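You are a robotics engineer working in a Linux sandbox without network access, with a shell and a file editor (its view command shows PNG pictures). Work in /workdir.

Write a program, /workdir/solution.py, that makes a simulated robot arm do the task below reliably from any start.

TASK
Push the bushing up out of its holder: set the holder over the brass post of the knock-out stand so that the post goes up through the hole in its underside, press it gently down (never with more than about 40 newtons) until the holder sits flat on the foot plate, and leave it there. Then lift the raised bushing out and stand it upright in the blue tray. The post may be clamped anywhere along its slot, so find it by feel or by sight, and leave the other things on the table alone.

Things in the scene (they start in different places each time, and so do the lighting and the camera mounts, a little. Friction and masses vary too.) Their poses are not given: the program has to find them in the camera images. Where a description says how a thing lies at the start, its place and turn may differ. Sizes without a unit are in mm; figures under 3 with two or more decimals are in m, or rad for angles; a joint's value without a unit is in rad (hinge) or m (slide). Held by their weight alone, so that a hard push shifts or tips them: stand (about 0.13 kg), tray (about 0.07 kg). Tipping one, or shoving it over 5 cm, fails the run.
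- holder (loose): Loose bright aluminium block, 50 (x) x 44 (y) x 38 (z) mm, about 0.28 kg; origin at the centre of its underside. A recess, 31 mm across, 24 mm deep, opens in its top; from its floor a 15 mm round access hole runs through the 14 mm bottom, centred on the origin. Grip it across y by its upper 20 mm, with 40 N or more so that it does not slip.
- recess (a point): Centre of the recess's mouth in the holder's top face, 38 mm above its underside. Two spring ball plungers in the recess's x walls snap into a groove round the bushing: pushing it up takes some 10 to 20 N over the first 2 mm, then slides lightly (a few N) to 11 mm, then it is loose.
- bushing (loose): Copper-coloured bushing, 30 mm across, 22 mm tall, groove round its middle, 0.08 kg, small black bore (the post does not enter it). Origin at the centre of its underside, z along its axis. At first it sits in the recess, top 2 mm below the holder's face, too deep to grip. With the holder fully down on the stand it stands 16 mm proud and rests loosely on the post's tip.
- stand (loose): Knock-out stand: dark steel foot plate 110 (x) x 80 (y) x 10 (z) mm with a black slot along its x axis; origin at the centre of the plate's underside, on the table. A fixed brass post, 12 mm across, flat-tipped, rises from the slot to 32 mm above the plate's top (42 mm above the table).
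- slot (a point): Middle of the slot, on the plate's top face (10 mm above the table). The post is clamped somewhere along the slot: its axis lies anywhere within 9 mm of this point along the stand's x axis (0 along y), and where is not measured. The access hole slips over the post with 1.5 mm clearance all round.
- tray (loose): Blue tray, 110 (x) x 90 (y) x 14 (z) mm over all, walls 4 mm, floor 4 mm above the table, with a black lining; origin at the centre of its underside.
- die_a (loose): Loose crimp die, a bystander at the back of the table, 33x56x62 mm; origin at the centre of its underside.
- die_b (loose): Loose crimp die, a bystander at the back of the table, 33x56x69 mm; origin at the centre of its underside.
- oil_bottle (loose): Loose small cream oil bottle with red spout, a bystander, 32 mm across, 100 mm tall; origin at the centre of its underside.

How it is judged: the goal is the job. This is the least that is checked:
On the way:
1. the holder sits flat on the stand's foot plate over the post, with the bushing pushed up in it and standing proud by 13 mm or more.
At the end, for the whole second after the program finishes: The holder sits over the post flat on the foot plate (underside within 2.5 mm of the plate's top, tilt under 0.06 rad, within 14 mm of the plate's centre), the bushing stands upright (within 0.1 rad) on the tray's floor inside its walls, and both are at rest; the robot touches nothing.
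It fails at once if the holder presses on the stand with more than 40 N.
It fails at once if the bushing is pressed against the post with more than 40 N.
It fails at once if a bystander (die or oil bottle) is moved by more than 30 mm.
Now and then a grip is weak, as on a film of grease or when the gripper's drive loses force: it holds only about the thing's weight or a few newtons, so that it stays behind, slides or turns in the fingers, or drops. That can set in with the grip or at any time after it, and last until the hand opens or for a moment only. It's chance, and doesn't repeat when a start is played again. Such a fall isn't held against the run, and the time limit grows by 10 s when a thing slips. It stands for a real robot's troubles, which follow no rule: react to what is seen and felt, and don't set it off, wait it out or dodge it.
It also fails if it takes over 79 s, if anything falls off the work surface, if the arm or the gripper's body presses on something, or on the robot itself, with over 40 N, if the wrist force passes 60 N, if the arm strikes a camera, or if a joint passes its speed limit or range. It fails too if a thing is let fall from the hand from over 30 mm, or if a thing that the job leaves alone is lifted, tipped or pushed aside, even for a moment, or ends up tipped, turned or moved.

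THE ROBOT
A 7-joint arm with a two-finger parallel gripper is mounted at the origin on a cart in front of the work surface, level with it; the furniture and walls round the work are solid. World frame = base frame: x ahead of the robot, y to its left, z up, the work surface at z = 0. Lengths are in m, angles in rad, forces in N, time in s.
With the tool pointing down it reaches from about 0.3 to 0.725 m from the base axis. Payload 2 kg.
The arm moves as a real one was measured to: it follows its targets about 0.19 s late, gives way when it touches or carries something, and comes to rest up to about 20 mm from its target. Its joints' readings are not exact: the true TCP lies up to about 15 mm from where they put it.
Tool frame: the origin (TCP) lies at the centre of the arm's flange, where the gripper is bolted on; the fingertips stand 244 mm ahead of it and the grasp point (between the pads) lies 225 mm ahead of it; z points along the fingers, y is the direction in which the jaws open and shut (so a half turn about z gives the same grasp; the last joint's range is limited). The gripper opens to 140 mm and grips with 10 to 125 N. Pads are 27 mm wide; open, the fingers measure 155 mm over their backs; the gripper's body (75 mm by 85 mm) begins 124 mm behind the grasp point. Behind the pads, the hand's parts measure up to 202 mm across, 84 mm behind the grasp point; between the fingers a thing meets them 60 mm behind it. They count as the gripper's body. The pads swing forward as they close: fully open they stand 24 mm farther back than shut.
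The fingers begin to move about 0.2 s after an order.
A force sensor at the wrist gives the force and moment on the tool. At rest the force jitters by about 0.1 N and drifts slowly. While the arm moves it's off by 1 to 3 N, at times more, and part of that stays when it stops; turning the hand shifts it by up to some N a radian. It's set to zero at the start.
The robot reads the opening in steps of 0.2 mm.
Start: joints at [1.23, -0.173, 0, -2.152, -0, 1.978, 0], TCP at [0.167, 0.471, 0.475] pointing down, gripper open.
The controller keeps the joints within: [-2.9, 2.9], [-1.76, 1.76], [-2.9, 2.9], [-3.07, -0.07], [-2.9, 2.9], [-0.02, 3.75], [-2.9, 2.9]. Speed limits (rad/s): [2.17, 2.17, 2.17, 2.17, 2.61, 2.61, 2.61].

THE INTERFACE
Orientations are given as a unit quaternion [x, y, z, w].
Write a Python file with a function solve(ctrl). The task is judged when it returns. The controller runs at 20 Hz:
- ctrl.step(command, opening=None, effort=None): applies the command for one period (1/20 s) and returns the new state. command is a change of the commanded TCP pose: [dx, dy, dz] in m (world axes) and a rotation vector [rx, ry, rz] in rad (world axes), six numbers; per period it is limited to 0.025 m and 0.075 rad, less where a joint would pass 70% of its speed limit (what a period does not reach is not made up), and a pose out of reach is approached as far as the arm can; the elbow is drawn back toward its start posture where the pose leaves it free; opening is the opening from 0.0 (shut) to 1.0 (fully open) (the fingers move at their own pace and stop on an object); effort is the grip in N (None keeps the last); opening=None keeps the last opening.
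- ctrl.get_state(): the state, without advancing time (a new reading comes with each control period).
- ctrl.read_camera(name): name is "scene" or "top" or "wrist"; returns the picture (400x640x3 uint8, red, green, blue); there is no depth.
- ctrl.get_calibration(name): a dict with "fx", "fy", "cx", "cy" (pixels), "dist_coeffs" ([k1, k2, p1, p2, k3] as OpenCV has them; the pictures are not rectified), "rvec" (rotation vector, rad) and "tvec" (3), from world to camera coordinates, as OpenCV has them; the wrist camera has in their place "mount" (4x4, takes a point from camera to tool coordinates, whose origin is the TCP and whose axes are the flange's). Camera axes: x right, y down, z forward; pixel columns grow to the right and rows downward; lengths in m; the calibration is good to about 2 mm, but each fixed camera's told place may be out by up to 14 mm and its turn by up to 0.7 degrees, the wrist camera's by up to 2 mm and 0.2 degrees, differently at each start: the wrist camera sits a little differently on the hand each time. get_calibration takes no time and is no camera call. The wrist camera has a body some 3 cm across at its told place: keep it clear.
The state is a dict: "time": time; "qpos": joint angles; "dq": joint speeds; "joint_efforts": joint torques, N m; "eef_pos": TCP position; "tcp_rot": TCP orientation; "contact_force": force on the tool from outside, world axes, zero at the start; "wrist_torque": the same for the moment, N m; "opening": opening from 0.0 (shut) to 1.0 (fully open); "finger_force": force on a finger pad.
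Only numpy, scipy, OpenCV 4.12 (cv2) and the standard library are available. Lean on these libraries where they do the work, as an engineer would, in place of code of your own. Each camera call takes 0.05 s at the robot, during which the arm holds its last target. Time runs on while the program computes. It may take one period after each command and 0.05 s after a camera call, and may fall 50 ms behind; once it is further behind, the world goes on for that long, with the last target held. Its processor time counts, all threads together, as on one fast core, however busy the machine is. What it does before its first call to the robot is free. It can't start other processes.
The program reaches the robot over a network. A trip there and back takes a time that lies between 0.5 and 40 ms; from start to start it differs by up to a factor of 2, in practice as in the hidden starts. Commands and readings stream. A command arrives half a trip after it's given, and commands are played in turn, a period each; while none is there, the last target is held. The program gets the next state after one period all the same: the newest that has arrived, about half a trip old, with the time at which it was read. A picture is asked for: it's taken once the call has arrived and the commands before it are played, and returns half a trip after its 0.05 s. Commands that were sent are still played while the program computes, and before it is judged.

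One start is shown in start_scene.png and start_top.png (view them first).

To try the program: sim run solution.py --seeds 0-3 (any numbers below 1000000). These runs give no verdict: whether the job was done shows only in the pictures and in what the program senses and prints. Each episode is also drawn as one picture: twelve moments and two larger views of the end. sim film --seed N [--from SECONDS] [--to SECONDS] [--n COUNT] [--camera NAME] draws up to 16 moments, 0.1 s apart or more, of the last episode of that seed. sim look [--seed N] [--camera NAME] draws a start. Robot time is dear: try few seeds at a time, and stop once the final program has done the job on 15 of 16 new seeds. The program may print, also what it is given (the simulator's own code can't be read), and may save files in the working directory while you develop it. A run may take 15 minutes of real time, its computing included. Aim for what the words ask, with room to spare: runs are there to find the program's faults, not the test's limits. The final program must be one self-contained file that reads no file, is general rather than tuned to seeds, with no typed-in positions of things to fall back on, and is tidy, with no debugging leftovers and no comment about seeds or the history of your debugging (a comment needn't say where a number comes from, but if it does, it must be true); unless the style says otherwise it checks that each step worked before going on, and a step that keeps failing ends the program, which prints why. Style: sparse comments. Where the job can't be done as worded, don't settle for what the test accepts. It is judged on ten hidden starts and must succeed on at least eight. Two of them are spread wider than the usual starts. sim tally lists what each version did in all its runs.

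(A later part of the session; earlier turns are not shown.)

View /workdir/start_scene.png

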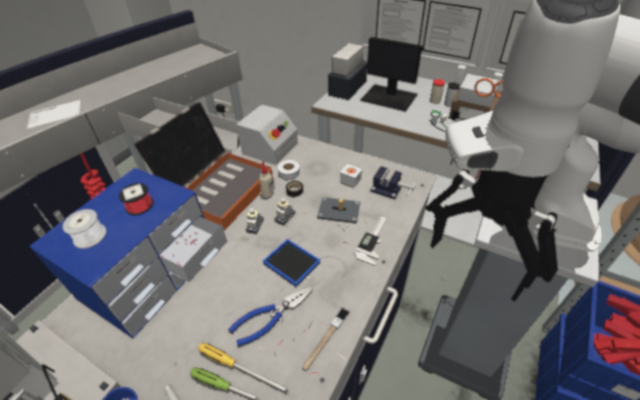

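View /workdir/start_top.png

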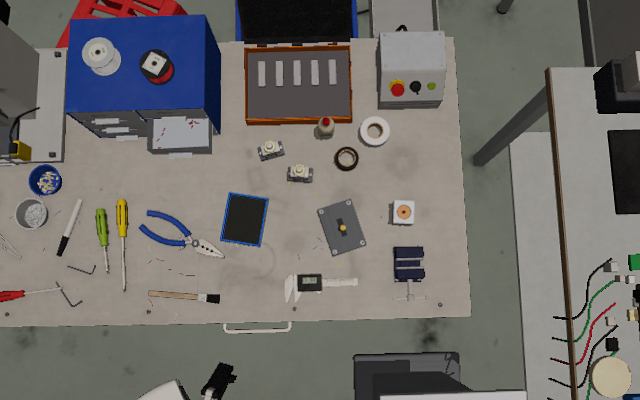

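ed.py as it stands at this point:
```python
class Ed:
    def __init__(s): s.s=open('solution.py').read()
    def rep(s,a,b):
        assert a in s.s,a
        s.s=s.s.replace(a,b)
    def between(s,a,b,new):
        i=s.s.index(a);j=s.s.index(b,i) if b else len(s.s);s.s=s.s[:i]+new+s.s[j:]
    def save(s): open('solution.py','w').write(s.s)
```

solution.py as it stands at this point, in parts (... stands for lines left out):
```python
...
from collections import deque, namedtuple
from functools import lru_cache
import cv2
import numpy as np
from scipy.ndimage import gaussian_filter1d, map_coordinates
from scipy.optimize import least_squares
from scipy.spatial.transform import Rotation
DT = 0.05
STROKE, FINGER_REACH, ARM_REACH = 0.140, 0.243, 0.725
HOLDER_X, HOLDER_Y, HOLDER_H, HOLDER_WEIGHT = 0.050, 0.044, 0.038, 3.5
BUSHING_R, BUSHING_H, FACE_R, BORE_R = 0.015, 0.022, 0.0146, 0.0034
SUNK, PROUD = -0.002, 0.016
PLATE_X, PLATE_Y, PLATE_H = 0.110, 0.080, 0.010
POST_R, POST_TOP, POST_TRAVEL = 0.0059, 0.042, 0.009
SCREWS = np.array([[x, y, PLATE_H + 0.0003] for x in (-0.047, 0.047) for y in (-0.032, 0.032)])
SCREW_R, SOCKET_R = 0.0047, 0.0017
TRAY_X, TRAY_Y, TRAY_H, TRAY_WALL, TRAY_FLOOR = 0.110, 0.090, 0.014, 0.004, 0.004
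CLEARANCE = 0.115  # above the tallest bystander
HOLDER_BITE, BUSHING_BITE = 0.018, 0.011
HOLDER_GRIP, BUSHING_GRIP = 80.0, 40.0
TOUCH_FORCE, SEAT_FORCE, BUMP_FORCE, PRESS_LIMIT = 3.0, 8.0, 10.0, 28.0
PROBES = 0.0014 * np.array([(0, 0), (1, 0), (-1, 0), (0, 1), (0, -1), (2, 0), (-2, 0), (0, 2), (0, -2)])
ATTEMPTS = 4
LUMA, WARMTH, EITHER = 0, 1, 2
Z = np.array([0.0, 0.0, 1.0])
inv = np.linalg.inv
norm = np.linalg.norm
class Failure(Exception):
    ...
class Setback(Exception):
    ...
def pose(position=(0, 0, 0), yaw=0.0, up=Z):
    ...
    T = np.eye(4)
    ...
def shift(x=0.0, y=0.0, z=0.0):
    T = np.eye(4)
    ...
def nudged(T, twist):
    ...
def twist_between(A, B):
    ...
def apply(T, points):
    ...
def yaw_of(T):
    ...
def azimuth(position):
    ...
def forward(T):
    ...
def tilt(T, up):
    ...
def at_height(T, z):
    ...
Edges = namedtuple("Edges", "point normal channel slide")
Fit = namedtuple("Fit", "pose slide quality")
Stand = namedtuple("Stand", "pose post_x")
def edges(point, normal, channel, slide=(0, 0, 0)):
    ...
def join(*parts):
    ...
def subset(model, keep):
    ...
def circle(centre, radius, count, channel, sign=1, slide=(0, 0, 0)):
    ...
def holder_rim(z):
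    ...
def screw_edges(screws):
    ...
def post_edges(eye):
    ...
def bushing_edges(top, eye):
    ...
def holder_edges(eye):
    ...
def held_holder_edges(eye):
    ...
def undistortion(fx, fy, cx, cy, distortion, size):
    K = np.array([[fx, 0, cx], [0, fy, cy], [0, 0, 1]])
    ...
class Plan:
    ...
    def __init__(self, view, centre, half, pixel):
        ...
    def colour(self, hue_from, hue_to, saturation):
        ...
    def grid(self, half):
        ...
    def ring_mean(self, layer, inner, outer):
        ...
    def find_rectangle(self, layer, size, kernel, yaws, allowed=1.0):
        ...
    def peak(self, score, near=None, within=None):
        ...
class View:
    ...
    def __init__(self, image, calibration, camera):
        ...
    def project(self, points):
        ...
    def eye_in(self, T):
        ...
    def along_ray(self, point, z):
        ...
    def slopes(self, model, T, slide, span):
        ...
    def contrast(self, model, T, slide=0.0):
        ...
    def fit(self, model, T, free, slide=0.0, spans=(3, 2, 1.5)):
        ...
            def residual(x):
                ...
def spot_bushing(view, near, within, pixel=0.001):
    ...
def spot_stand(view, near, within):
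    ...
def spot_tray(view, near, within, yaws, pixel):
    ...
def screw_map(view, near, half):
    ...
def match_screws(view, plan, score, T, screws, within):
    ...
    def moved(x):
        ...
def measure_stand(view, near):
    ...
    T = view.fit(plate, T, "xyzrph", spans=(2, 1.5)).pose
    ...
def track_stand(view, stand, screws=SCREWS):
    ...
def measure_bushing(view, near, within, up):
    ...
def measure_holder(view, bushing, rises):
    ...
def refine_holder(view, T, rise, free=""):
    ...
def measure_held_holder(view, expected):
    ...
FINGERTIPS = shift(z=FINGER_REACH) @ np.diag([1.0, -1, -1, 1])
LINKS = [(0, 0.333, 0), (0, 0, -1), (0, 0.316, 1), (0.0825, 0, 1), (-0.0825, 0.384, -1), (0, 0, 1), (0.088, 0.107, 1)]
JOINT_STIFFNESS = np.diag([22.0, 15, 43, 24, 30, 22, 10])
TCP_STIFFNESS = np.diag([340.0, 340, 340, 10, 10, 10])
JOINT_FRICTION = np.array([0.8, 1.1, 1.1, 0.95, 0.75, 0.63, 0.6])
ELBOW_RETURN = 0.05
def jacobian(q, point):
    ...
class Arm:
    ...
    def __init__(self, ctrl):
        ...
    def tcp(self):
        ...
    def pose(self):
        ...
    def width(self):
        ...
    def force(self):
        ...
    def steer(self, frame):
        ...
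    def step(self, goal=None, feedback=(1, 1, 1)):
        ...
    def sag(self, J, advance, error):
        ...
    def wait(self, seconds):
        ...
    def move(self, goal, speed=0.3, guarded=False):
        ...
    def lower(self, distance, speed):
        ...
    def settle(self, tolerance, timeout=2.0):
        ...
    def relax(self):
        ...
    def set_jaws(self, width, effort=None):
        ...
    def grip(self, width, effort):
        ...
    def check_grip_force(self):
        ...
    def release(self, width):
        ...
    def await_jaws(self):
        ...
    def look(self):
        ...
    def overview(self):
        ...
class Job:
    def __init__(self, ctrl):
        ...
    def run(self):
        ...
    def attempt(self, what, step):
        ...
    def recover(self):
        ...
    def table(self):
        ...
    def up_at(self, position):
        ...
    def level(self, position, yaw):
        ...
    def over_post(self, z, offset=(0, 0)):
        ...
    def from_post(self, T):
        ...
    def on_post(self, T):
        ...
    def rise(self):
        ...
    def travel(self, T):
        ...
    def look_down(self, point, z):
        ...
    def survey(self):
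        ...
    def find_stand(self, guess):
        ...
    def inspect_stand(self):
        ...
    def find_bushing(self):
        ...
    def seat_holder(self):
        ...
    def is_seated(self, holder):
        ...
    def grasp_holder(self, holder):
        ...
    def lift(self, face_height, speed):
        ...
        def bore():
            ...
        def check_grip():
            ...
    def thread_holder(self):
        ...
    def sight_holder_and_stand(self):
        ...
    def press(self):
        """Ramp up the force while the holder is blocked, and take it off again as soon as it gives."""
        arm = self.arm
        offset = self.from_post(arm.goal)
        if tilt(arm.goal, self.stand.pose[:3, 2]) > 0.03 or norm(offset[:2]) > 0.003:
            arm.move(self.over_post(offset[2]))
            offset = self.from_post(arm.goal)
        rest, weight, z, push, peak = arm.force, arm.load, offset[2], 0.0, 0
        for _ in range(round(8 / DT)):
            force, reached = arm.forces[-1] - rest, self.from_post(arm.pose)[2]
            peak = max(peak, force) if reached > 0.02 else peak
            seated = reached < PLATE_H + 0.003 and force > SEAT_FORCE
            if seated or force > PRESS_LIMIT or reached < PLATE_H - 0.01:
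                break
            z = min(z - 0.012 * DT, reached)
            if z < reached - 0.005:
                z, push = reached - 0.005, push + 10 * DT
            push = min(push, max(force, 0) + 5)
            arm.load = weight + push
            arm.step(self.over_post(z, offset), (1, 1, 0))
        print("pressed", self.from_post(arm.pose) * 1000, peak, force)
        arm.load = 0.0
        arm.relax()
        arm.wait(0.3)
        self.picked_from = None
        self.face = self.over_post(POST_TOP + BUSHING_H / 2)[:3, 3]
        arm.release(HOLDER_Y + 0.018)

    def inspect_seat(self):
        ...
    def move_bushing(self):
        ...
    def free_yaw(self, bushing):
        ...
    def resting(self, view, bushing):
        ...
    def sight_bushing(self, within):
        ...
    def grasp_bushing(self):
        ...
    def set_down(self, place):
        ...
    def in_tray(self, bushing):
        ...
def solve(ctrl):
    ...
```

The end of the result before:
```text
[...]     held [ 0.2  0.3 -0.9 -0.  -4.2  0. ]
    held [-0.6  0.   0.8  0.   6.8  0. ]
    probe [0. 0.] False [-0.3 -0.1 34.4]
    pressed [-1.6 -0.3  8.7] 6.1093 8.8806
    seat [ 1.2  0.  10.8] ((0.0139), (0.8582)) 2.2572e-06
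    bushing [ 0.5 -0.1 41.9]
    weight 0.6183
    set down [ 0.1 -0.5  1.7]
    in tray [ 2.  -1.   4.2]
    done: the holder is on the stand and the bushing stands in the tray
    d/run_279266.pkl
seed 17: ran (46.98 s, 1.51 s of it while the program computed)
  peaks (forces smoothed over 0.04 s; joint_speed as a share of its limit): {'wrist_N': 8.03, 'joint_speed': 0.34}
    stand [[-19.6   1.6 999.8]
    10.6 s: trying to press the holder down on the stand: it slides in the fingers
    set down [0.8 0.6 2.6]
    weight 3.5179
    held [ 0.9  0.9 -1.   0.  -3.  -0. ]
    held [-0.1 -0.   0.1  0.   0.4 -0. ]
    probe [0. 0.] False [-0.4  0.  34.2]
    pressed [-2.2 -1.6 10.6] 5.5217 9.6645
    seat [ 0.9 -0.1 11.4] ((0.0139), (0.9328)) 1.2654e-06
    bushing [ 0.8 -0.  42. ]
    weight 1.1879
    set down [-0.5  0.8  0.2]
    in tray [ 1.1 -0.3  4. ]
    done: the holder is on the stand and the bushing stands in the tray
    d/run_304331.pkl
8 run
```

```bash
cd /workdir; cp solution.py d/verbose.py; python3 - <<'E'
import re
from ed import Ed
e=Ed()
e.s=re.sub(r'^ *print\("(stand|seat|holder|weight|held|probe|pressed|bushing|set down|in tray)",.*\n','',e.s,flags=re.M)
e.rep("rest, weight, z, push, peak = arm.force, arm.load, offset[2], 0.0, 0","rest, weight, z, push = arm.force, arm.load, offset[2], 0.0")
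e.rep("            peak = max(peak, force) if reached > 0.02 else peak\n","")
e.save()
E
cat solution.py; awk 'length>120' solution.py
```

```text
"""Press a bushing out of its holder on the knock-out stand and put it in the tray.

Poses are 4x4 matrices in the frame that the arm reports. That frame is a little
off, so each thing is measured with the wrist camera just before it is touched.
"""
from collections import deque, namedtuple
from functools import lru_cache

import cv2
import numpy as np
from scipy.ndimage import gaussian_filter1d, map_coordinates
from scipy.optimize import least_squares
from scipy.spatial.transform import Rotation

DT = 0.05
STROKE, FINGER_REACH, ARM_REACH = 0.140, 0.243, 0.725

HOLDER_X, HOLDER_Y, HOLDER_H, HOLDER_WEIGHT = 0.050, 0.044, 0.038, 3.5
BUSHING_R, BUSHING_H, FACE_R, BORE_R = 0.015, 0.022, 0.0146, 0.0034
SUNK, PROUD = -0.002, 0.016
PLATE_X, PLATE_Y, PLATE_H = 0.110, 0.080, 0.010
POST_R, POST_TOP, POST_TRAVEL = 0.0059, 0.042, 0.009
SCREWS = np.array([[x, y, PLATE_H + 0.0003] for x in (-0.047, 0.047) for y in (-0.032, 0.032)])
SCREW_R, SOCKET_R = 0.0047, 0.0017
TRAY_X, TRAY_Y, TRAY_H, TRAY_WALL, TRAY_FLOOR = 0.110, 0.090, 0.014, 0.004, 0.004

CLEARANCE = 0.115  # above the tallest bystander
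HOLDER_BITE, BUSHING_BITE = 0.018, 0.011
HOLDER_GRIP, BUSHING_GRIP = 80.0, 40.0
TOUCH_FORCE, SEAT_FORCE, BUMP_FORCE, PRESS_LIMIT = 3.0, 8.0, 10.0, 28.0
PROBES = 0.0014 * np.array([(0, 0), (1, 0), (-1, 0), (0, 1), (0, -1), (2, 0), (-2, 0), (0, 2), (0, -2)])
ATTEMPTS = 4

LUMA, WARMTH, EITHER = 0, 1, 2
Z = np.array([0.0, 0.0, 1.0])
inv = np.linalg.inv
norm = np.linalg.norm


class Failure(Exception):
    """The job cannot go on."""


class Setback(Exception):
    """A step did not work and can be tried again."""


# ---------------------------------------------------------------- geometry

def pose(position=(0, 0, 0), yaw=0.0, up=Z):
    lean = Rotation.from_rotvec(np.cross(Z, up))
    T = np.eye(4)
    T[:3, :3] = (lean * Rotation.from_euler("z", yaw)).as_matrix()
    T[:3, 3] = position
    return T


def shift(x=0.0, y=0.0, z=0.0):
    T = np.eye(4)
    T[:3, 3] = x, y, z
    return T


def nudged(T, twist):
    """T moved and turned about its own origin, in world axes."""
    out = T.copy()
    out[:3, :3] = cv2.Rodrigues(np.array(twist[3:6], float))[0] @ T[:3, :3]
    out[:3, 3] += twist[:3]
    return out


def twist_between(A, B):
    return np.r_[B[:3, 3] - A[:3, 3], Rotation.from_matrix(B[:3, :3] @ A[:3, :3].T).as_rotvec()]


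def apply(T, points):
    return points @ T[:3, :3].T + T[:3, 3]


def yaw_of(T):
    return np.arctan2(T[1, 0], T[0, 0])


def azimuth(position):
    return np.arctan2(position[1], position[0])


def forward(T):
    """T or its half turn, whichever has x pointing ahead."""
    return T if T[0, 0] >= 0 else T @ pose(yaw=np.pi)


def tilt(T, up):
    return norm(np.cross(T[:3, 2], up))


def at_height(T, z):
    return shift(z=z - T[2, 3]) @ T


# ------------------------------------------------------------------ vision

# Points on a thing's level edges. The channel's value falls along `normal` (EITHER: rises
# or falls); `slide` is the direction in which a point moves with the thing's movable part.
Edges = namedtuple("Edges", "point normal channel slide")
Fit = namedtuple("Fit", "pose slide quality")
Stand = namedtuple("Stand", "pose post_x")


def edges(point, normal, channel, slide=(0, 0, 0)):
    return Edges(point, np.broadcast_to(normal, point.shape), np.full(len(point), channel),
                 np.broadcast_to(slide, point.shape))


def join(*parts):
    return Edges(*map(np.concatenate, zip(*parts)))


def subset(model, keep):
    return Edges(*(field[keep] for field in model))


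def circle(centre, radius, count, channel, sign=1, slide=(0, 0, 0)):
    angle = np.arange(count) * 2 * np.pi / count
    out = np.c_[np.cos(angle), np.sin(angle), np.zeros(count)]
    return edges(centre + radius * out, sign * out, channel, slide)


def holder_rim(z):
    t = np.linspace(-0.44, 0.44, 20)[:, None]
    size = np.array([HOLDER_X, HOLDER_Y, 0])
    sides = np.array([[1.0, 0, 0], [-1, 0, 0], [0, 1, 0], [0, -1, 0]])
    return join(*(edges(size * (n / 2 + t * np.cross(Z, n)) + z * Z, n, EITHER) for n in sides))


def screw_edges(screws):
    return join(*(circle(s, SCREW_R, 24, LUMA) for s in screws),
                *(circle(s, SOCKET_R, 12, LUMA, -1) for s in screws))


def post_edges(eye):
    foot = circle(PLATE_H * Z, POST_R, 32, WARMTH, slide=(1, 0, 0))
    tip = circle(POST_TOP * Z, POST_R, 32, WARMTH, slide=(1, 0, 0))
    return join(tip, subset(foot, foot.normal @ eye > 0.3 * norm(eye[:2])))


def bushing_edges(top, eye):
    """The bore, and that part of the face's rim which does not merge with the bushing's side."""
    face = circle(top * Z, FACE_R, 60, WARMTH, slide=Z)
    return join(subset(face, face.normal @ eye < 0.4 * norm(eye[:2])), circle(top * Z, BORE_R, 16, WARMTH, -1, Z))


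def holder_edges(eye):
    return join(holder_rim(HOLDER_H), bushing_edges(HOLDER_H, eye))


def held_holder_edges(eye):
    """The holder's edges that the fingers leave in sight, with the near edge of its underside."""
    top, bottom = holder_rim(HOLDER_H), holder_rim(0)
    return join(subset(top, (top.normal[:, 0] != 0) | (top.point[:, 0] < -0.015)),
                subset(bottom, bottom.normal[:, 0] < 0), bushing_edges(HOLDER_H, eye))


@lru_cache
def undistortion(fx, fy, cx, cy, distortion, size):
    K = np.array([[fx, 0, cx], [0, fy, cy], [0, 0, 1]])
    return K, cv2.initUndistortRectifyMap(K, np.array(distortion), None, K, size, cv2.CV_32FC1)


class Plan:
    """A picture redrawn on a level plane: columns along x, rows along y."""

    def __init__(self, view, centre, half, pixel):
        self.pixel = pixel
        self.origin = np.asarray(centre) - [half, half, 0]
        plane = np.array([[pixel, 0, self.origin[0]], [0, pixel, self.origin[1]], [0, 0, self.origin[2]], [0, 0, 1]])
        size = int(2 * half / pixel) + 1
        self.rgb = cv2.warpPerspective(view.rgb, view.matrix @ plane, (size, size),
                                       flags=cv2.INTER_LINEAR | cv2.WARP_INVERSE_MAP)
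        self.hue, self.saturation, self.value = cv2.split(cv2.cvtColor(self.rgb, cv2.COLOR_RGB2HSV))

    def colour(self, hue_from, hue_to, saturation):
        hue_ok = (self.hue - hue_from) % 360 < hue_to - hue_from
        return (hue_ok & (self.saturation > saturation) & (self.value > 35)).astype(np.float32)

    def grid(self, half):
        n = int(half / self.pixel) + 1
        return np.meshgrid(*[np.arange(-n, n + 1) * self.pixel] * 2)

    def ring_mean(self, layer, inner, outer):
        radius = np.hypot(*self.grid(outer))
        kernel = np.float32((radius >= inner) & (radius <= outer))
        return cv2.filter2D(layer, -1, kernel / kernel.sum())

    def find_rectangle(self, layer, size, kernel, yaws, allowed=1.0):
        """Best (centre, score, yaw) for a kernel given as a function of distance outside the rectangle."""
        x, y = self.grid(0.085)
        found = []
        for yaw in yaws:
            c, s = np.cos(yaw), np.sin(yaw)
            outside = np.maximum(abs(c * x + s * y) - size[0] / 2, abs(c * y - s * x) - size[1] / 2)
            plus, minus = kernel(outside)
            score = cv2.filter2D(layer, -1, np.float32(plus / plus.sum() - minus / minus.sum()))
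            found.append((*self.peak(score * allowed), yaw))
        return max(found, key=lambda f: f[1])

    def peak(self, score, near=None, within=None):
        if near is not None:
            rows, cols = np.indices(score.shape)
            col, row = (near[:2] - self.origin[:2]) / self.pixel
            score = np.where(np.hypot(cols - col, rows - row) * self.pixel < within, score, -1)
        _, best, _, (col, row) = cv2.minMaxLoc(score)
        return self.origin + np.array([col, row, 0]) * self.pixel, best


class View:
    """An undistorted, white-balanced picture and the pose it was taken from."""

    def __init__(self, image, calibration, camera):
        c = calibration
        K, maps = undistortion(c["fx"], c["fy"], c["cx"], c["cy"], tuple(c["dist_coeffs"]), image.shape[1::-1])
        rgb = np.float32(cv2.remap(image, *maps, cv2.INTER_CUBIC))
        sample = rgb[::8, ::8].reshape(-1, 3)
        grey = np.median(sample[sample.sum(1) >= np.median(sample.sum(1))], axis=0)
        self.rgb = rgb * np.float32(170 / grey)
        self.channels = np.stack([self.rgb.mean(2), self.rgb[..., 0] - self.rgb[..., 2]])
        self.matrix = K @ inv(camera)[:3]
        self.eye = camera[:3, 3]

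    def project(self, points):
        p = points @ self.matrix[:, :3].T + self.matrix[:, 3]
        return p[:, :2] / p[:, 2:]

    def eye_in(self, T):
        return apply(inv(T), self.eye)

    def along_ray(self, point, z):
        return self.eye + (point - self.eye) * (z - self.eye[2]) / (point[2] - self.eye[2])

    def slopes(self, model, T, slide, span):
        """Each edge point's pixel, its normal, and the contrast along that normal."""
        points = model.point + slide * model.slide
        pixel = self.project(apply(T, points))
        along = self.project(apply(T, points + 1e-4 * np.cross(Z, model.normal))) - pixel
        normal = along[:, ::-1] * [1, -1] / norm(along, axis=1)[:, None]
        out = self.project(apply(T, points + 1e-4 * model.normal)) - pixel
        normal *= np.sign(np.sum(normal * out, axis=1))[:, None]
        offsets = np.arange(-span - 1.5, span + 1.6, 0.25)
        u, v = np.moveaxis(pixel[:, None] + offsets[:, None] * normal[:, None], 2, 0)
        layer = np.broadcast_to(model.channel[:, None] == WARMTH, u.shape)
        profile = map_coordinates(self.channels, [layer, v, u], order=1, mode="nearest")
        slope = -4 * gaussian_filter1d(profile, 2, order=1, axis=1)[:, 6:-6]
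        return pixel, normal, np.where(model.channel[:, None] == EITHER, abs(slope), slope)

    def contrast(self, model, T, slide=0.0):
        return np.clip(self.slopes(model, T, slide, 1)[2].max(1), 0, 12).mean()

    def fit(self, model, T, free, slide=0.0, spans=(3, 2, 1.5)):
        """Fit a model to the picture. `free` picks from its own x, y, z, (r)oll, (p)itch, (h)eading, (s)lide."""
        basis = np.diag([1e-3] * 3 + [1e-2] * 3 + [1e-3])[:, ["xyzrphs".index(k) for k in free]]
        for span in spans:
            pixel, normal, slope = self.slopes(model, T, slide, span)
            k = slope.argmax(1)
            seen = np.flatnonzero((k > 0) & (k < slope.shape[1] - 1) & (slope.max(1) > 4))
            if len(seen) < 15:
                return Fit(T, slide, 0.0)
            a, b, c = (slope[seen, k[seen] + i] for i in (-1, 0, 1))
            offset = 0.25 * (k[seen] + 0.5 * (a - c) / (a - 2 * b + c - 1e-9)) - span
            part = subset(model, seen)

            def residual(x):
                d = basis @ x
                moved = self.project(apply(T @ nudged(np.eye(4), d), part.point + (slide + d[6]) * part.slide))
                return np.sum((moved - pixel[seen]) * normal[seen], axis=1) - offset

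            result = least_squares(residual, np.zeros(len(free)), loss="cauchy", f_scale=span / 4,
                                   ftol=1e-4, max_nfev=20)
            d = basis @ result.x
            T, slide = T @ nudged(np.eye(4), d), slide + d[6]
        return Fit(T, slide, np.sum(np.abs(result.fun) < 0.6) / len(model.point))


def spot_bushing(view, near, within, pixel=0.001):
    """Centre of the copper face, on the level of `near`."""
    plan = Plan(view, near, within + 0.03, pixel)
    copper = plan.colour(5, 46, 0.27)
    disc = plan.ring_mean(copper, 0.005, 0.014) - 1.5 * plan.ring_mean(copper, 0.020, 0.028)
    centre, best = plan.peak(disc, near, within)
    if best < 0.45:
        raise Setback("the bushing's face is not in sight")
    warmth = plan.rgb[..., 0] - plan.rgb[..., 2]
    return plan.peak(plan.ring_mean(warmth, 0.004, 0.007) - plan.ring_mean(warmth, 0, 0.003), centre, 0.008)[0]


def spot_stand(view, near, within):
    plan = Plan(view, near, within, 0.003)
    steel = np.float32((plan.value < 145) & (plan.value > 25) & (plan.saturation < 0.35))
    brass = plan.ring_mean(plan.colour(22, 80, 0.3), 0, 0.005) > 0.4
    centre, best, _ = plan.find_rectangle(
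        steel, (PLATE_X, PLATE_Y), lambda d: (d < -0.003, (d > 0.004) & (d < 0.014)),
        np.radians(np.arange(0, 180, 12)), cv2.dilate(np.float32(brass), np.ones((13, 13))))
    if best < 0.35:
        raise Setback("the stand is not in sight")
    return centre


def spot_tray(view, near, within, yaws, pixel):
    plan = Plan(view, near, within, pixel)
    centre, best, yaw = plan.find_rectangle(
        plan.colour(190, 255, 0.4), (TRAY_X - TRAY_WALL, TRAY_Y - TRAY_WALL),
        lambda d: (np.exp(-(d / 0.003) ** 2), (abs(d) > 0.007) & (abs(d) < 0.014)), yaws)
    if best < 0.3:
        raise Setback("the tray is not in sight")
    return forward(pose(centre - TRAY_H * Z, yaw))


def screw_map(view, near, half):
    """How much each place looks like a bright ring, in light or in shadow."""
    plan = Plan(view, near, half, 0.001)
    luma = np.log(np.maximum(plan.rgb.mean(2), 0) + 20)
    gx, gy = cv2.Sobel(luma, -1, 1, 0) / 8, cv2.Sobel(luma, -1, 0, 1) / 8
    size = np.hypot(gx, gy) + 0.05
    x, y = plan.grid(0.006)
    radius = np.hypot(x, y) + 1e-9
    inner, outer = (np.exp(-((radius - r) / 0.0007) ** 2) for r in (SOCKET_R, SCREW_R))
    weight = (0.4 * inner / inner.sum() - 0.6 * outer / outer.sum()) / radius
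    return plan, cv2.filter2D(gx / size, -1, np.float32(weight * x)) + cv2.filter2D(gy / size, -1, np.float32(weight * y))


def match_screws(view, plan, score, T, screws, within):
    """The screws that show, and the stand's pose moved onto them."""
    peaks = [plan.peak(score, view.along_ray(p, plan.origin[2]), within) for p in apply(T, screws)]
    shown = np.array([best > 0.42 for _, best in peaks])
    if shown.sum() < 2:
        raise Setback("the stand's corner screws do not show")
    pixels = view.project(np.array([p for p, _ in peaks])[shown])

    def moved(x):
        return nudged(T, np.r_[x[:3], 0, 0, x[3]])

    result = least_squares(lambda x: (view.project(apply(moved(x), screws[shown])) - pixels).ravel(), np.zeros(4))
    return screws[shown], moved(result.x)


def measure_stand(view, near):
    plan, score = screw_map(view, near, 0.12)
    spread = cv2.GaussianBlur(cv2.dilate(score, np.ones((5, 5))), (0, 0), 1)
    found = []
    for yaw in np.radians(np.arange(0, 180, 3)):
        offsets = np.rint(apply(pose(yaw=yaw), SCREWS)[:, :2] / plan.pixel).astype(int)
        found.append((*plan.peak(sum(np.roll(spread, -o, (1, 0)) for o in offsets)), yaw))
    centre, _, yaw = max(found, key=lambda f: f[1])
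    screws, T = match_screws(view, plan, score, forward(pose(centre - PLATE_H * Z, yaw)), SCREWS, 0.006)
    plate = screw_edges(screws)
    T = view.fit(plate, T, "xyzrph", spans=(2, 1.5)).pose
    post = post_edges(view.eye_in(T))
    post_x = max(np.linspace(-POST_TRAVEL, POST_TRAVEL, 19), key=lambda x: view.contrast(post, T, x))
    fit = view.fit(join(plate, post), T, "xyzrphs", post_x, (2, 1.5))
< truncated lines 359-563 >
        self.in_transit.extend([self.goal] * 2)
        self.bias[2] = 0

    def set_jaws(self, width, effort=None):
        self.jaws = (width / STROKE, effort)

    def grip(self, width, effort):
        self.empty_force = self.force
        self.set_jaws(0, effort)
        self.await_jaws()
        if not width - 0.008 < self.width < width + 0.003:
            raise Setback(f"the fingers shut to {self.width * 1000:.0f} mm, not {width * 1000:.0f} mm")
        self.check_grip_force()
        self.held_width = self.width

    def check_grip_force(self):
        if self.state["finger_force"] < self.jaws[1] / 2:
            raise Setback("the grip is weak")

    def release(self, width):
        self.held_width, self.load = None, 0.0
        self.set_jaws(width)
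        self.await_jaws()
        self.steer(FINGERTIPS)

    def await_jaws(self):
        widths = []
        while len(widths) < 8 or (np.ptp(widths[-3:]) > 0.0005 and len(widths) < 40):
            self.step(feedback=(0, 0, 0))
            widths.append(self.width)

    def look(self):
        image = self.ctrl.read_camera("wrist")
        self.state = self.ctrl.get_state()
        return View(image, self.calibration, self.tcp @ self.calibration["mount"])

    def overview(self):
        c = self.ctrl.get_calibration("top")
        world_to_camera = nudged(np.eye(4), np.r_[c["tvec"], c["rvec"]])
        return View(self.ctrl.read_camera("top"), c, inv(world_to_camera))


# --------------------------------------------------------------------- job

class Job:
    def __init__(self, ctrl):
        self.arm = Arm(ctrl)
        self.home = self.arm.pose
        self.stand = self.stand_guess = self.tray = None
        self.face = None  # where the bushing's face was last known to be
        self.picked_from = None
        self.stand_lost = False
        self.setbacks = 0
        self.top_error = np.zeros(3)

    def run(self):
        self.attempt("find the things on the table", self.survey)
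        self.attempt("measure the stand", self.inspect_stand)
        self.attempt("press the holder down on the stand", self.seat_holder)
        self.attempt("stand the bushing in the tray", self.move_bushing)

    def attempt(self, what, step):
        for _ in range(ATTEMPTS):
            try:
                return step()
            except Setback as setback:
                reason = setback
            print(f"{self.arm.state['time']:.1f} s: trying to {what}: {reason}")
            self.setbacks += 1
            self.recover()
        raise Failure(f"could not {what}: {reason}")

    def recover(self):
        """End with an empty hand, clear of everything."""
        arm = self.arm
        if self.picked_from is not None:
            arm.relax()
            try:
                if arm.held_width and not self.on_post(arm.pose):
                    self.set_down(self.picked_from)
            except Setback as setback:
                print(f"while putting it back: {setback}")
            self.face = np.r_[arm.pose[:2, 3], self.table + HOLDER_H]
            self.picked_from = None
            arm.release(arm.width + 0.02)
        if self.stand:
            self.rise()

    @property
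    def table(self):
        return self.stand.pose[2, 3]

    def up_at(self, position):
        """True vertical as the arm reports it; the error turns with the arm's base."""
        turn = azimuth(position) - azimuth(self.stand.pose[:3, 3])
        return pose(yaw=turn)[:3, :3] @ self.stand.pose[:3, 2]

    def level(self, position, yaw):
        return pose(position, yaw, self.up_at(position))

    def over_post(self, z, offset=(0, 0)):
        return self.stand.pose @ shift(self.stand.post_x + offset[0], offset[1], z)

    def from_post(self, T):
        return apply(inv(self.over_post(0)), T[:3, 3])

    def on_post(self, T):
        p = self.from_post(T)
        return norm(p[:2]) < 0.006 and p[2] < POST_TOP - 0.004

    def rise(self):
        if self.arm.goal[2, 3] < self.table + CLEARANCE - 0.005:
            self.arm.move(at_height(self.arm.goal, self.table + CLEARANCE))

    def travel(self, T):
        self.rise()
        self.arm.move(at_height(T, self.table + CLEARANCE), 0.22)

    def look_down(self, point, z):
        arm = self.arm
        xy = point[:2] * min(1, ARM_REACH / norm(point[:2]))
        arm.set_jaws(STROKE)
        new_angle = 0.3 * ((self.setbacks + 1) % 3 - 1)  # moves the shadows and glints too
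        arm.move(pose(np.r_[xy, z], azimuth(point) / 2 + new_angle), 0.45)
        arm.wait(0.5)
        return arm.look()

    def survey(self):
        view, within = self.arm.overview(), ARM_REACH + 0.1
        self.face = spot_bushing(view, HOLDER_H * Z, within, 0.002)
        self.stand_guess = spot_stand(view, PLATE_H * Z, within)
        self.tray = spot_tray(view, TRAY_H * Z, within, np.radians(np.arange(0, 180, 6)), 0.003)

    def find_stand(self, guess):
        """Measure the stand from above, from a second viewpoint if the first is poor."""
        try:
            return measure_stand(self.look_down(guess, CLEARANCE + 0.01), guess)
        except Setback:
            return measure_stand(self.look_down(guess + [0.02, 0.03, 0], CLEARANCE + 0.03), guess)

    def inspect_stand(self):
        self.stand = self.find_stand(self.stand_guess)
        self.top_error = apply(self.stand.pose, PLATE_H * Z) - self.stand_guess
        self.face = self.face + self.top_error
        self.tray = shift(*self.top_error) @ self.tray

    def find_bushing(self):
        """A picture from above the bushing, and the bushing's pose."""
        z = self.table + CLEARANCE
        view = self.look_down(self.face, z)
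        try:
            face = spot_bushing(view, self.face, 0.15)
        except Setback:
            self.arm.move(self.home, 0.45)
            face = spot_bushing(self.arm.overview(), HOLDER_H * Z, ARM_REACH + 0.1, 0.002) + self.top_error
            view = None
        if view is None or norm(face - self.face) > 0.04:
            view = self.look_down(face, z)
        self.face = face
        return view, measure_bushing(view, face, 0.05, self.up_at(face))

    def seat_holder(self):
        view, bushing = self.find_bushing()
        near_post = norm(self.from_post(bushing)[:2]) < 0.015
        holder = measure_holder(view, bushing, [SUNK, 0.004, 0.01, PROUD] if near_post else [SUNK])
        if near_post:
            self.stand = track_stand(view, self.stand)
        elif self.stand_lost:
            self.stand = self.find_stand(apply(self.stand.pose, PLATE_H * Z))
        if self.is_seated(holder):
            return
        self.grasp_holder(holder)
        if not self.on_post(self.arm.pose):
            self.arm.load = -HOLDER_WEIGHT
            self.lift(HOLDER_H + SUNK, 0.06)
            self.thread_holder()
        self.press()
        if not self.is_seated(self.inspect_seat()):
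            raise Setback("the holder is not fully down")

    def is_seated(self, holder):
        return (self.on_post(holder.pose) and self.from_post(holder.pose)[2] < PLATE_H + 0.005
                and holder.slide > PROUD - 0.004 and tilt(holder.pose, self.stand.pose[:3, 2]) < 0.05)

    def grasp_holder(self, holder):
        arm = self.arm
        arm.set_jaws(HOLDER_Y + 0.02)
        self.travel(holder.pose)
        arm.move(holder.pose @ shift(z=HOLDER_H + max(holder.slide, 0) + 0.012), guarded=True)
        arm.settle(0.002, 1.0)
        holder = refine_holder(arm.look(), holder.pose, holder.slide)
        T = holder.pose
        arm.move(T @ shift(z=HOLDER_H - HOLDER_BITE), guarded=True)
        arm.settle(0.0015, 1.0)
        self.picked_from = self.level(T[:3, 3], yaw_of(T))
        arm.grip(HOLDER_Y, HOLDER_GRIP)
        held = inv(arm.pose) @ T  # the jaws centre it and square it across y
        arm.steer(arm.frame @ pose(held[:3, 3] * [1, 0, 1], up=held[:3, 2] * [1, 0, 1]))

    def lift(self, face_height, speed):
        """Raise the gripped thing, first a little and then clear, and check that it comes along."""
        arm = self.arm

        def bore():
            view = arm.look()
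            return apply(inv(arm.pose), spot_bushing(view, apply(arm.pose, face_height * Z), 0.025, 0.0005))

        def check_grip():
            arm.wait(0.2)
            arm.check_grip_force()
            if norm(bore() - gripped) > 0.0015:
                raise Setback("it slides in the fingers")

        gripped = bore()
        arm.move(arm.goal @ shift(z=0.02), speed)
        check_grip()
        if arm.empty_force - arm.force + arm.load > 0.8 * HOLDER_WEIGHT:
            raise Setback("something else hangs on it")
        self.rise()
        check_grip()

    def thread_holder(self):
        """Bring the holder's access hole over the post and a little way down it."""
        arm = self.arm
        self.travel(self.over_post(0))
        arm.move(self.over_post(POST_TOP + 0.025), guarded=True)
        arm.settle(0.002, 0.6)
        self.sight_holder_and_stand()
        for offset in PROBES:
            arm.move(self.over_post(POST_TOP + 0.006, offset))
            arm.settle(0.001, 1.0)
            self.sight_holder_and_stand()
            arm.move(self.over_post(POST_TOP + 0.003, offset))
            arm.settle(0.0005, 2.5)
            touched = arm.lower(0.013, 0.012)
            if not touched or self.from_post(arm.pose)[2] < POST_TOP - 0.006:
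                return
        raise Setback("the post does not enter the hole")

    def sight_holder_and_stand(self):
        arm = self.arm
        view = arm.look()
        seen = measure_held_holder(view, arm.pose)
        arm.steer(inv(arm.tcp) @ seen)
        self.stand_lost = True
        self.stand = track_stand(view, self.stand, SCREWS[:2])
        self.stand_lost = False

    def press(self):
        """Ramp up the force while the holder is blocked, and take it off again as soon as it gives."""
        arm = self.arm
        offset = self.from_post(arm.goal)
        if tilt(arm.goal, self.stand.pose[:3, 2]) > 0.03 or norm(offset[:2]) > 0.003:
            arm.move(self.over_post(offset[2]))
            offset = self.from_post(arm.goal)
        rest, weight, z, push = arm.force, arm.load, offset[2], 0.0
        for _ in range(round(8 / DT)):
            force, reached = arm.forces[-1] - rest, self.from_post(arm.pose)[2]
            seated = reached < PLATE_H + 0.003 and force > SEAT_FORCE
            if seated or force > PRESS_LIMIT or reached < PLATE_H - 0.01:
                break
            z = min(z - 0.012 * DT, reached)
            if z < reached - 0.005:
                z, push = reached - 0.005, push + 10 * DT
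            push = min(push, max(force, 0) + 5)
            arm.load = weight + push
            arm.step(self.over_post(z, offset), (1, 1, 0))
        arm.load = 0.0
        arm.relax()
        arm.wait(0.3)
        self.picked_from = None
        self.face = self.over_post(POST_TOP + BUSHING_H / 2)[:3, 3]
        arm.release(HOLDER_Y + 0.018)

    def inspect_seat(self):
        arm = self.arm
        arm.move(self.over_post(POST_TOP + BUSHING_H + 0.012))
        arm.settle(0.002, 0.6)
        view = arm.look()
        self.stand = track_stand(view, self.stand)
        bushing = measure_bushing(view, self.face, 0.03, self.stand.pose[:3, 2])
        return measure_holder(view, bushing, [SUNK, 0.004, 0.01, PROUD])

    def move_bushing(self):
        arm = self.arm
        if self.from_post(arm.pose)[2] > CLEARANCE - 0.02:
            bushing = self.resting(*self.find_bushing())
            if self.in_tray(bushing):
                return
            arm.set_jaws(2 * BUSHING_R + 0.022)
            approach = self.level(bushing[:3, 3], self.free_yaw(bushing))
            self.travel(approach)
            arm.move(approach @ shift(z=BUSHING_H + 0.012), guarded=True)
            arm.settle(0.002, 1.0)
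        self.grasp_bushing()
        self.lift(BUSHING_H, 0.035)
        self.travel(self.level(self.tray[:3, 3], yaw_of(self.tray)))
        arm.wait(0.3)
        self.tray = spot_tray(arm.look(), self.tray[:3, 3] + TRAY_H * Z, 0.11,
                              yaw_of(self.tray) + np.radians(np.arange(-6, 7, 3)), 0.002)
        self.picked_from = self.level(self.tray[:3, 3] + TRAY_FLOOR * Z, yaw_of(arm.goal))
        self.set_down(self.picked_from)
        self.face = self.picked_from[:3, 3] + BUSHING_H * Z
        self.picked_from = None
        arm.release(2 * BUSHING_R + 0.02)
        self.rise()
        arm.wait(0.3)
        if not self.in_tray(self.sight_bushing(0.06)):
            raise Setback("the bushing is not on the tray's floor")

    def free_yaw(self, bushing):
        """Heading at which the fingers pass on either side of the bushing, clear of the holder."""
        p = self.from_post(bushing)
        beside = 0.02 < norm(p[:2]) < 0.08
        return yaw_of(forward(self.stand.pose @ pose(yaw=azimuth(p) if beside else 0)))

    def resting(self, view, bushing):
        """The bushing's pose, with its height taken from what it stands on."""
        on_stand, on_tray = (apply(inv(T), bushing[:3, 3]) for T in (self.stand.pose, self.tray))
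        if np.all(np.abs(on_stand[:2]) < [PLATE_X / 2, PLATE_Y / 2]):
            on_top = POST_TOP if norm(self.from_post(bushing)[:2]) < 0.008 else PLATE_H + HOLDER_H
            height = on_top if on_stand[2] > POST_TOP - PROUD else PLATE_H
        else:
            height = TRAY_FLOOR if np.all(np.abs(on_tray[:2]) < [TRAY_X / 2, TRAY_Y / 2]) else 0.0
        face = view.along_ray(apply(bushing, BUSHING_H * Z), self.table + height + BUSHING_H)
        return self.level(face, yaw_of(self.arm.goal)) @ shift(z=-BUSHING_H)

    def sight_bushing(self, within):
        view = self.arm.look()
        return self.resting(view, measure_bushing(view, self.face, within, self.up_at(self.face)))

    def grasp_bushing(self):
        arm = self.arm
        bushing = self.sight_bushing(0.04)
        arm.move(bushing @ shift(z=BUSHING_H - BUSHING_BITE), guarded=True)
        arm.settle(0.001, 1.5)
        self.picked_from = bushing
        arm.grip(2 * BUSHING_R, BUSHING_GRIP)
        arm.steer(inv(arm.tcp) @ bushing)

    def set_down(self, place):
        arm = self.arm
        if norm(place[:2, 3] - arm.goal[:2, 3]) > 0.03:
            self.travel(place)
        arm.move(place @ shift(z=0.018), guarded=True)
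        arm.settle(0.001, 0.8)
        if not arm.lower(0.04, 0.018):
            raise Setback("felt nothing to set it down on")

    def in_tray(self, bushing):
        p = apply(inv(self.tray), bushing[:3, 3])
        room = np.array([TRAY_X, TRAY_Y]) / 2 - TRAY_WALL - BUSHING_R - 0.005
        return np.all(np.abs(p[:2]) < room)


def solve(ctrl):
    try:
        Job(ctrl).run()
        print("done: the holder is on the stand and the bushing stands in the tray")
    except Failure as failure:
        print(f"stopped: {failure}")
    return plan, cv2.filter2D(gx / size, -1, np.float32(weight * x)) + cv2.filter2D(gy / size, -1, np.float32(weight * y))
```

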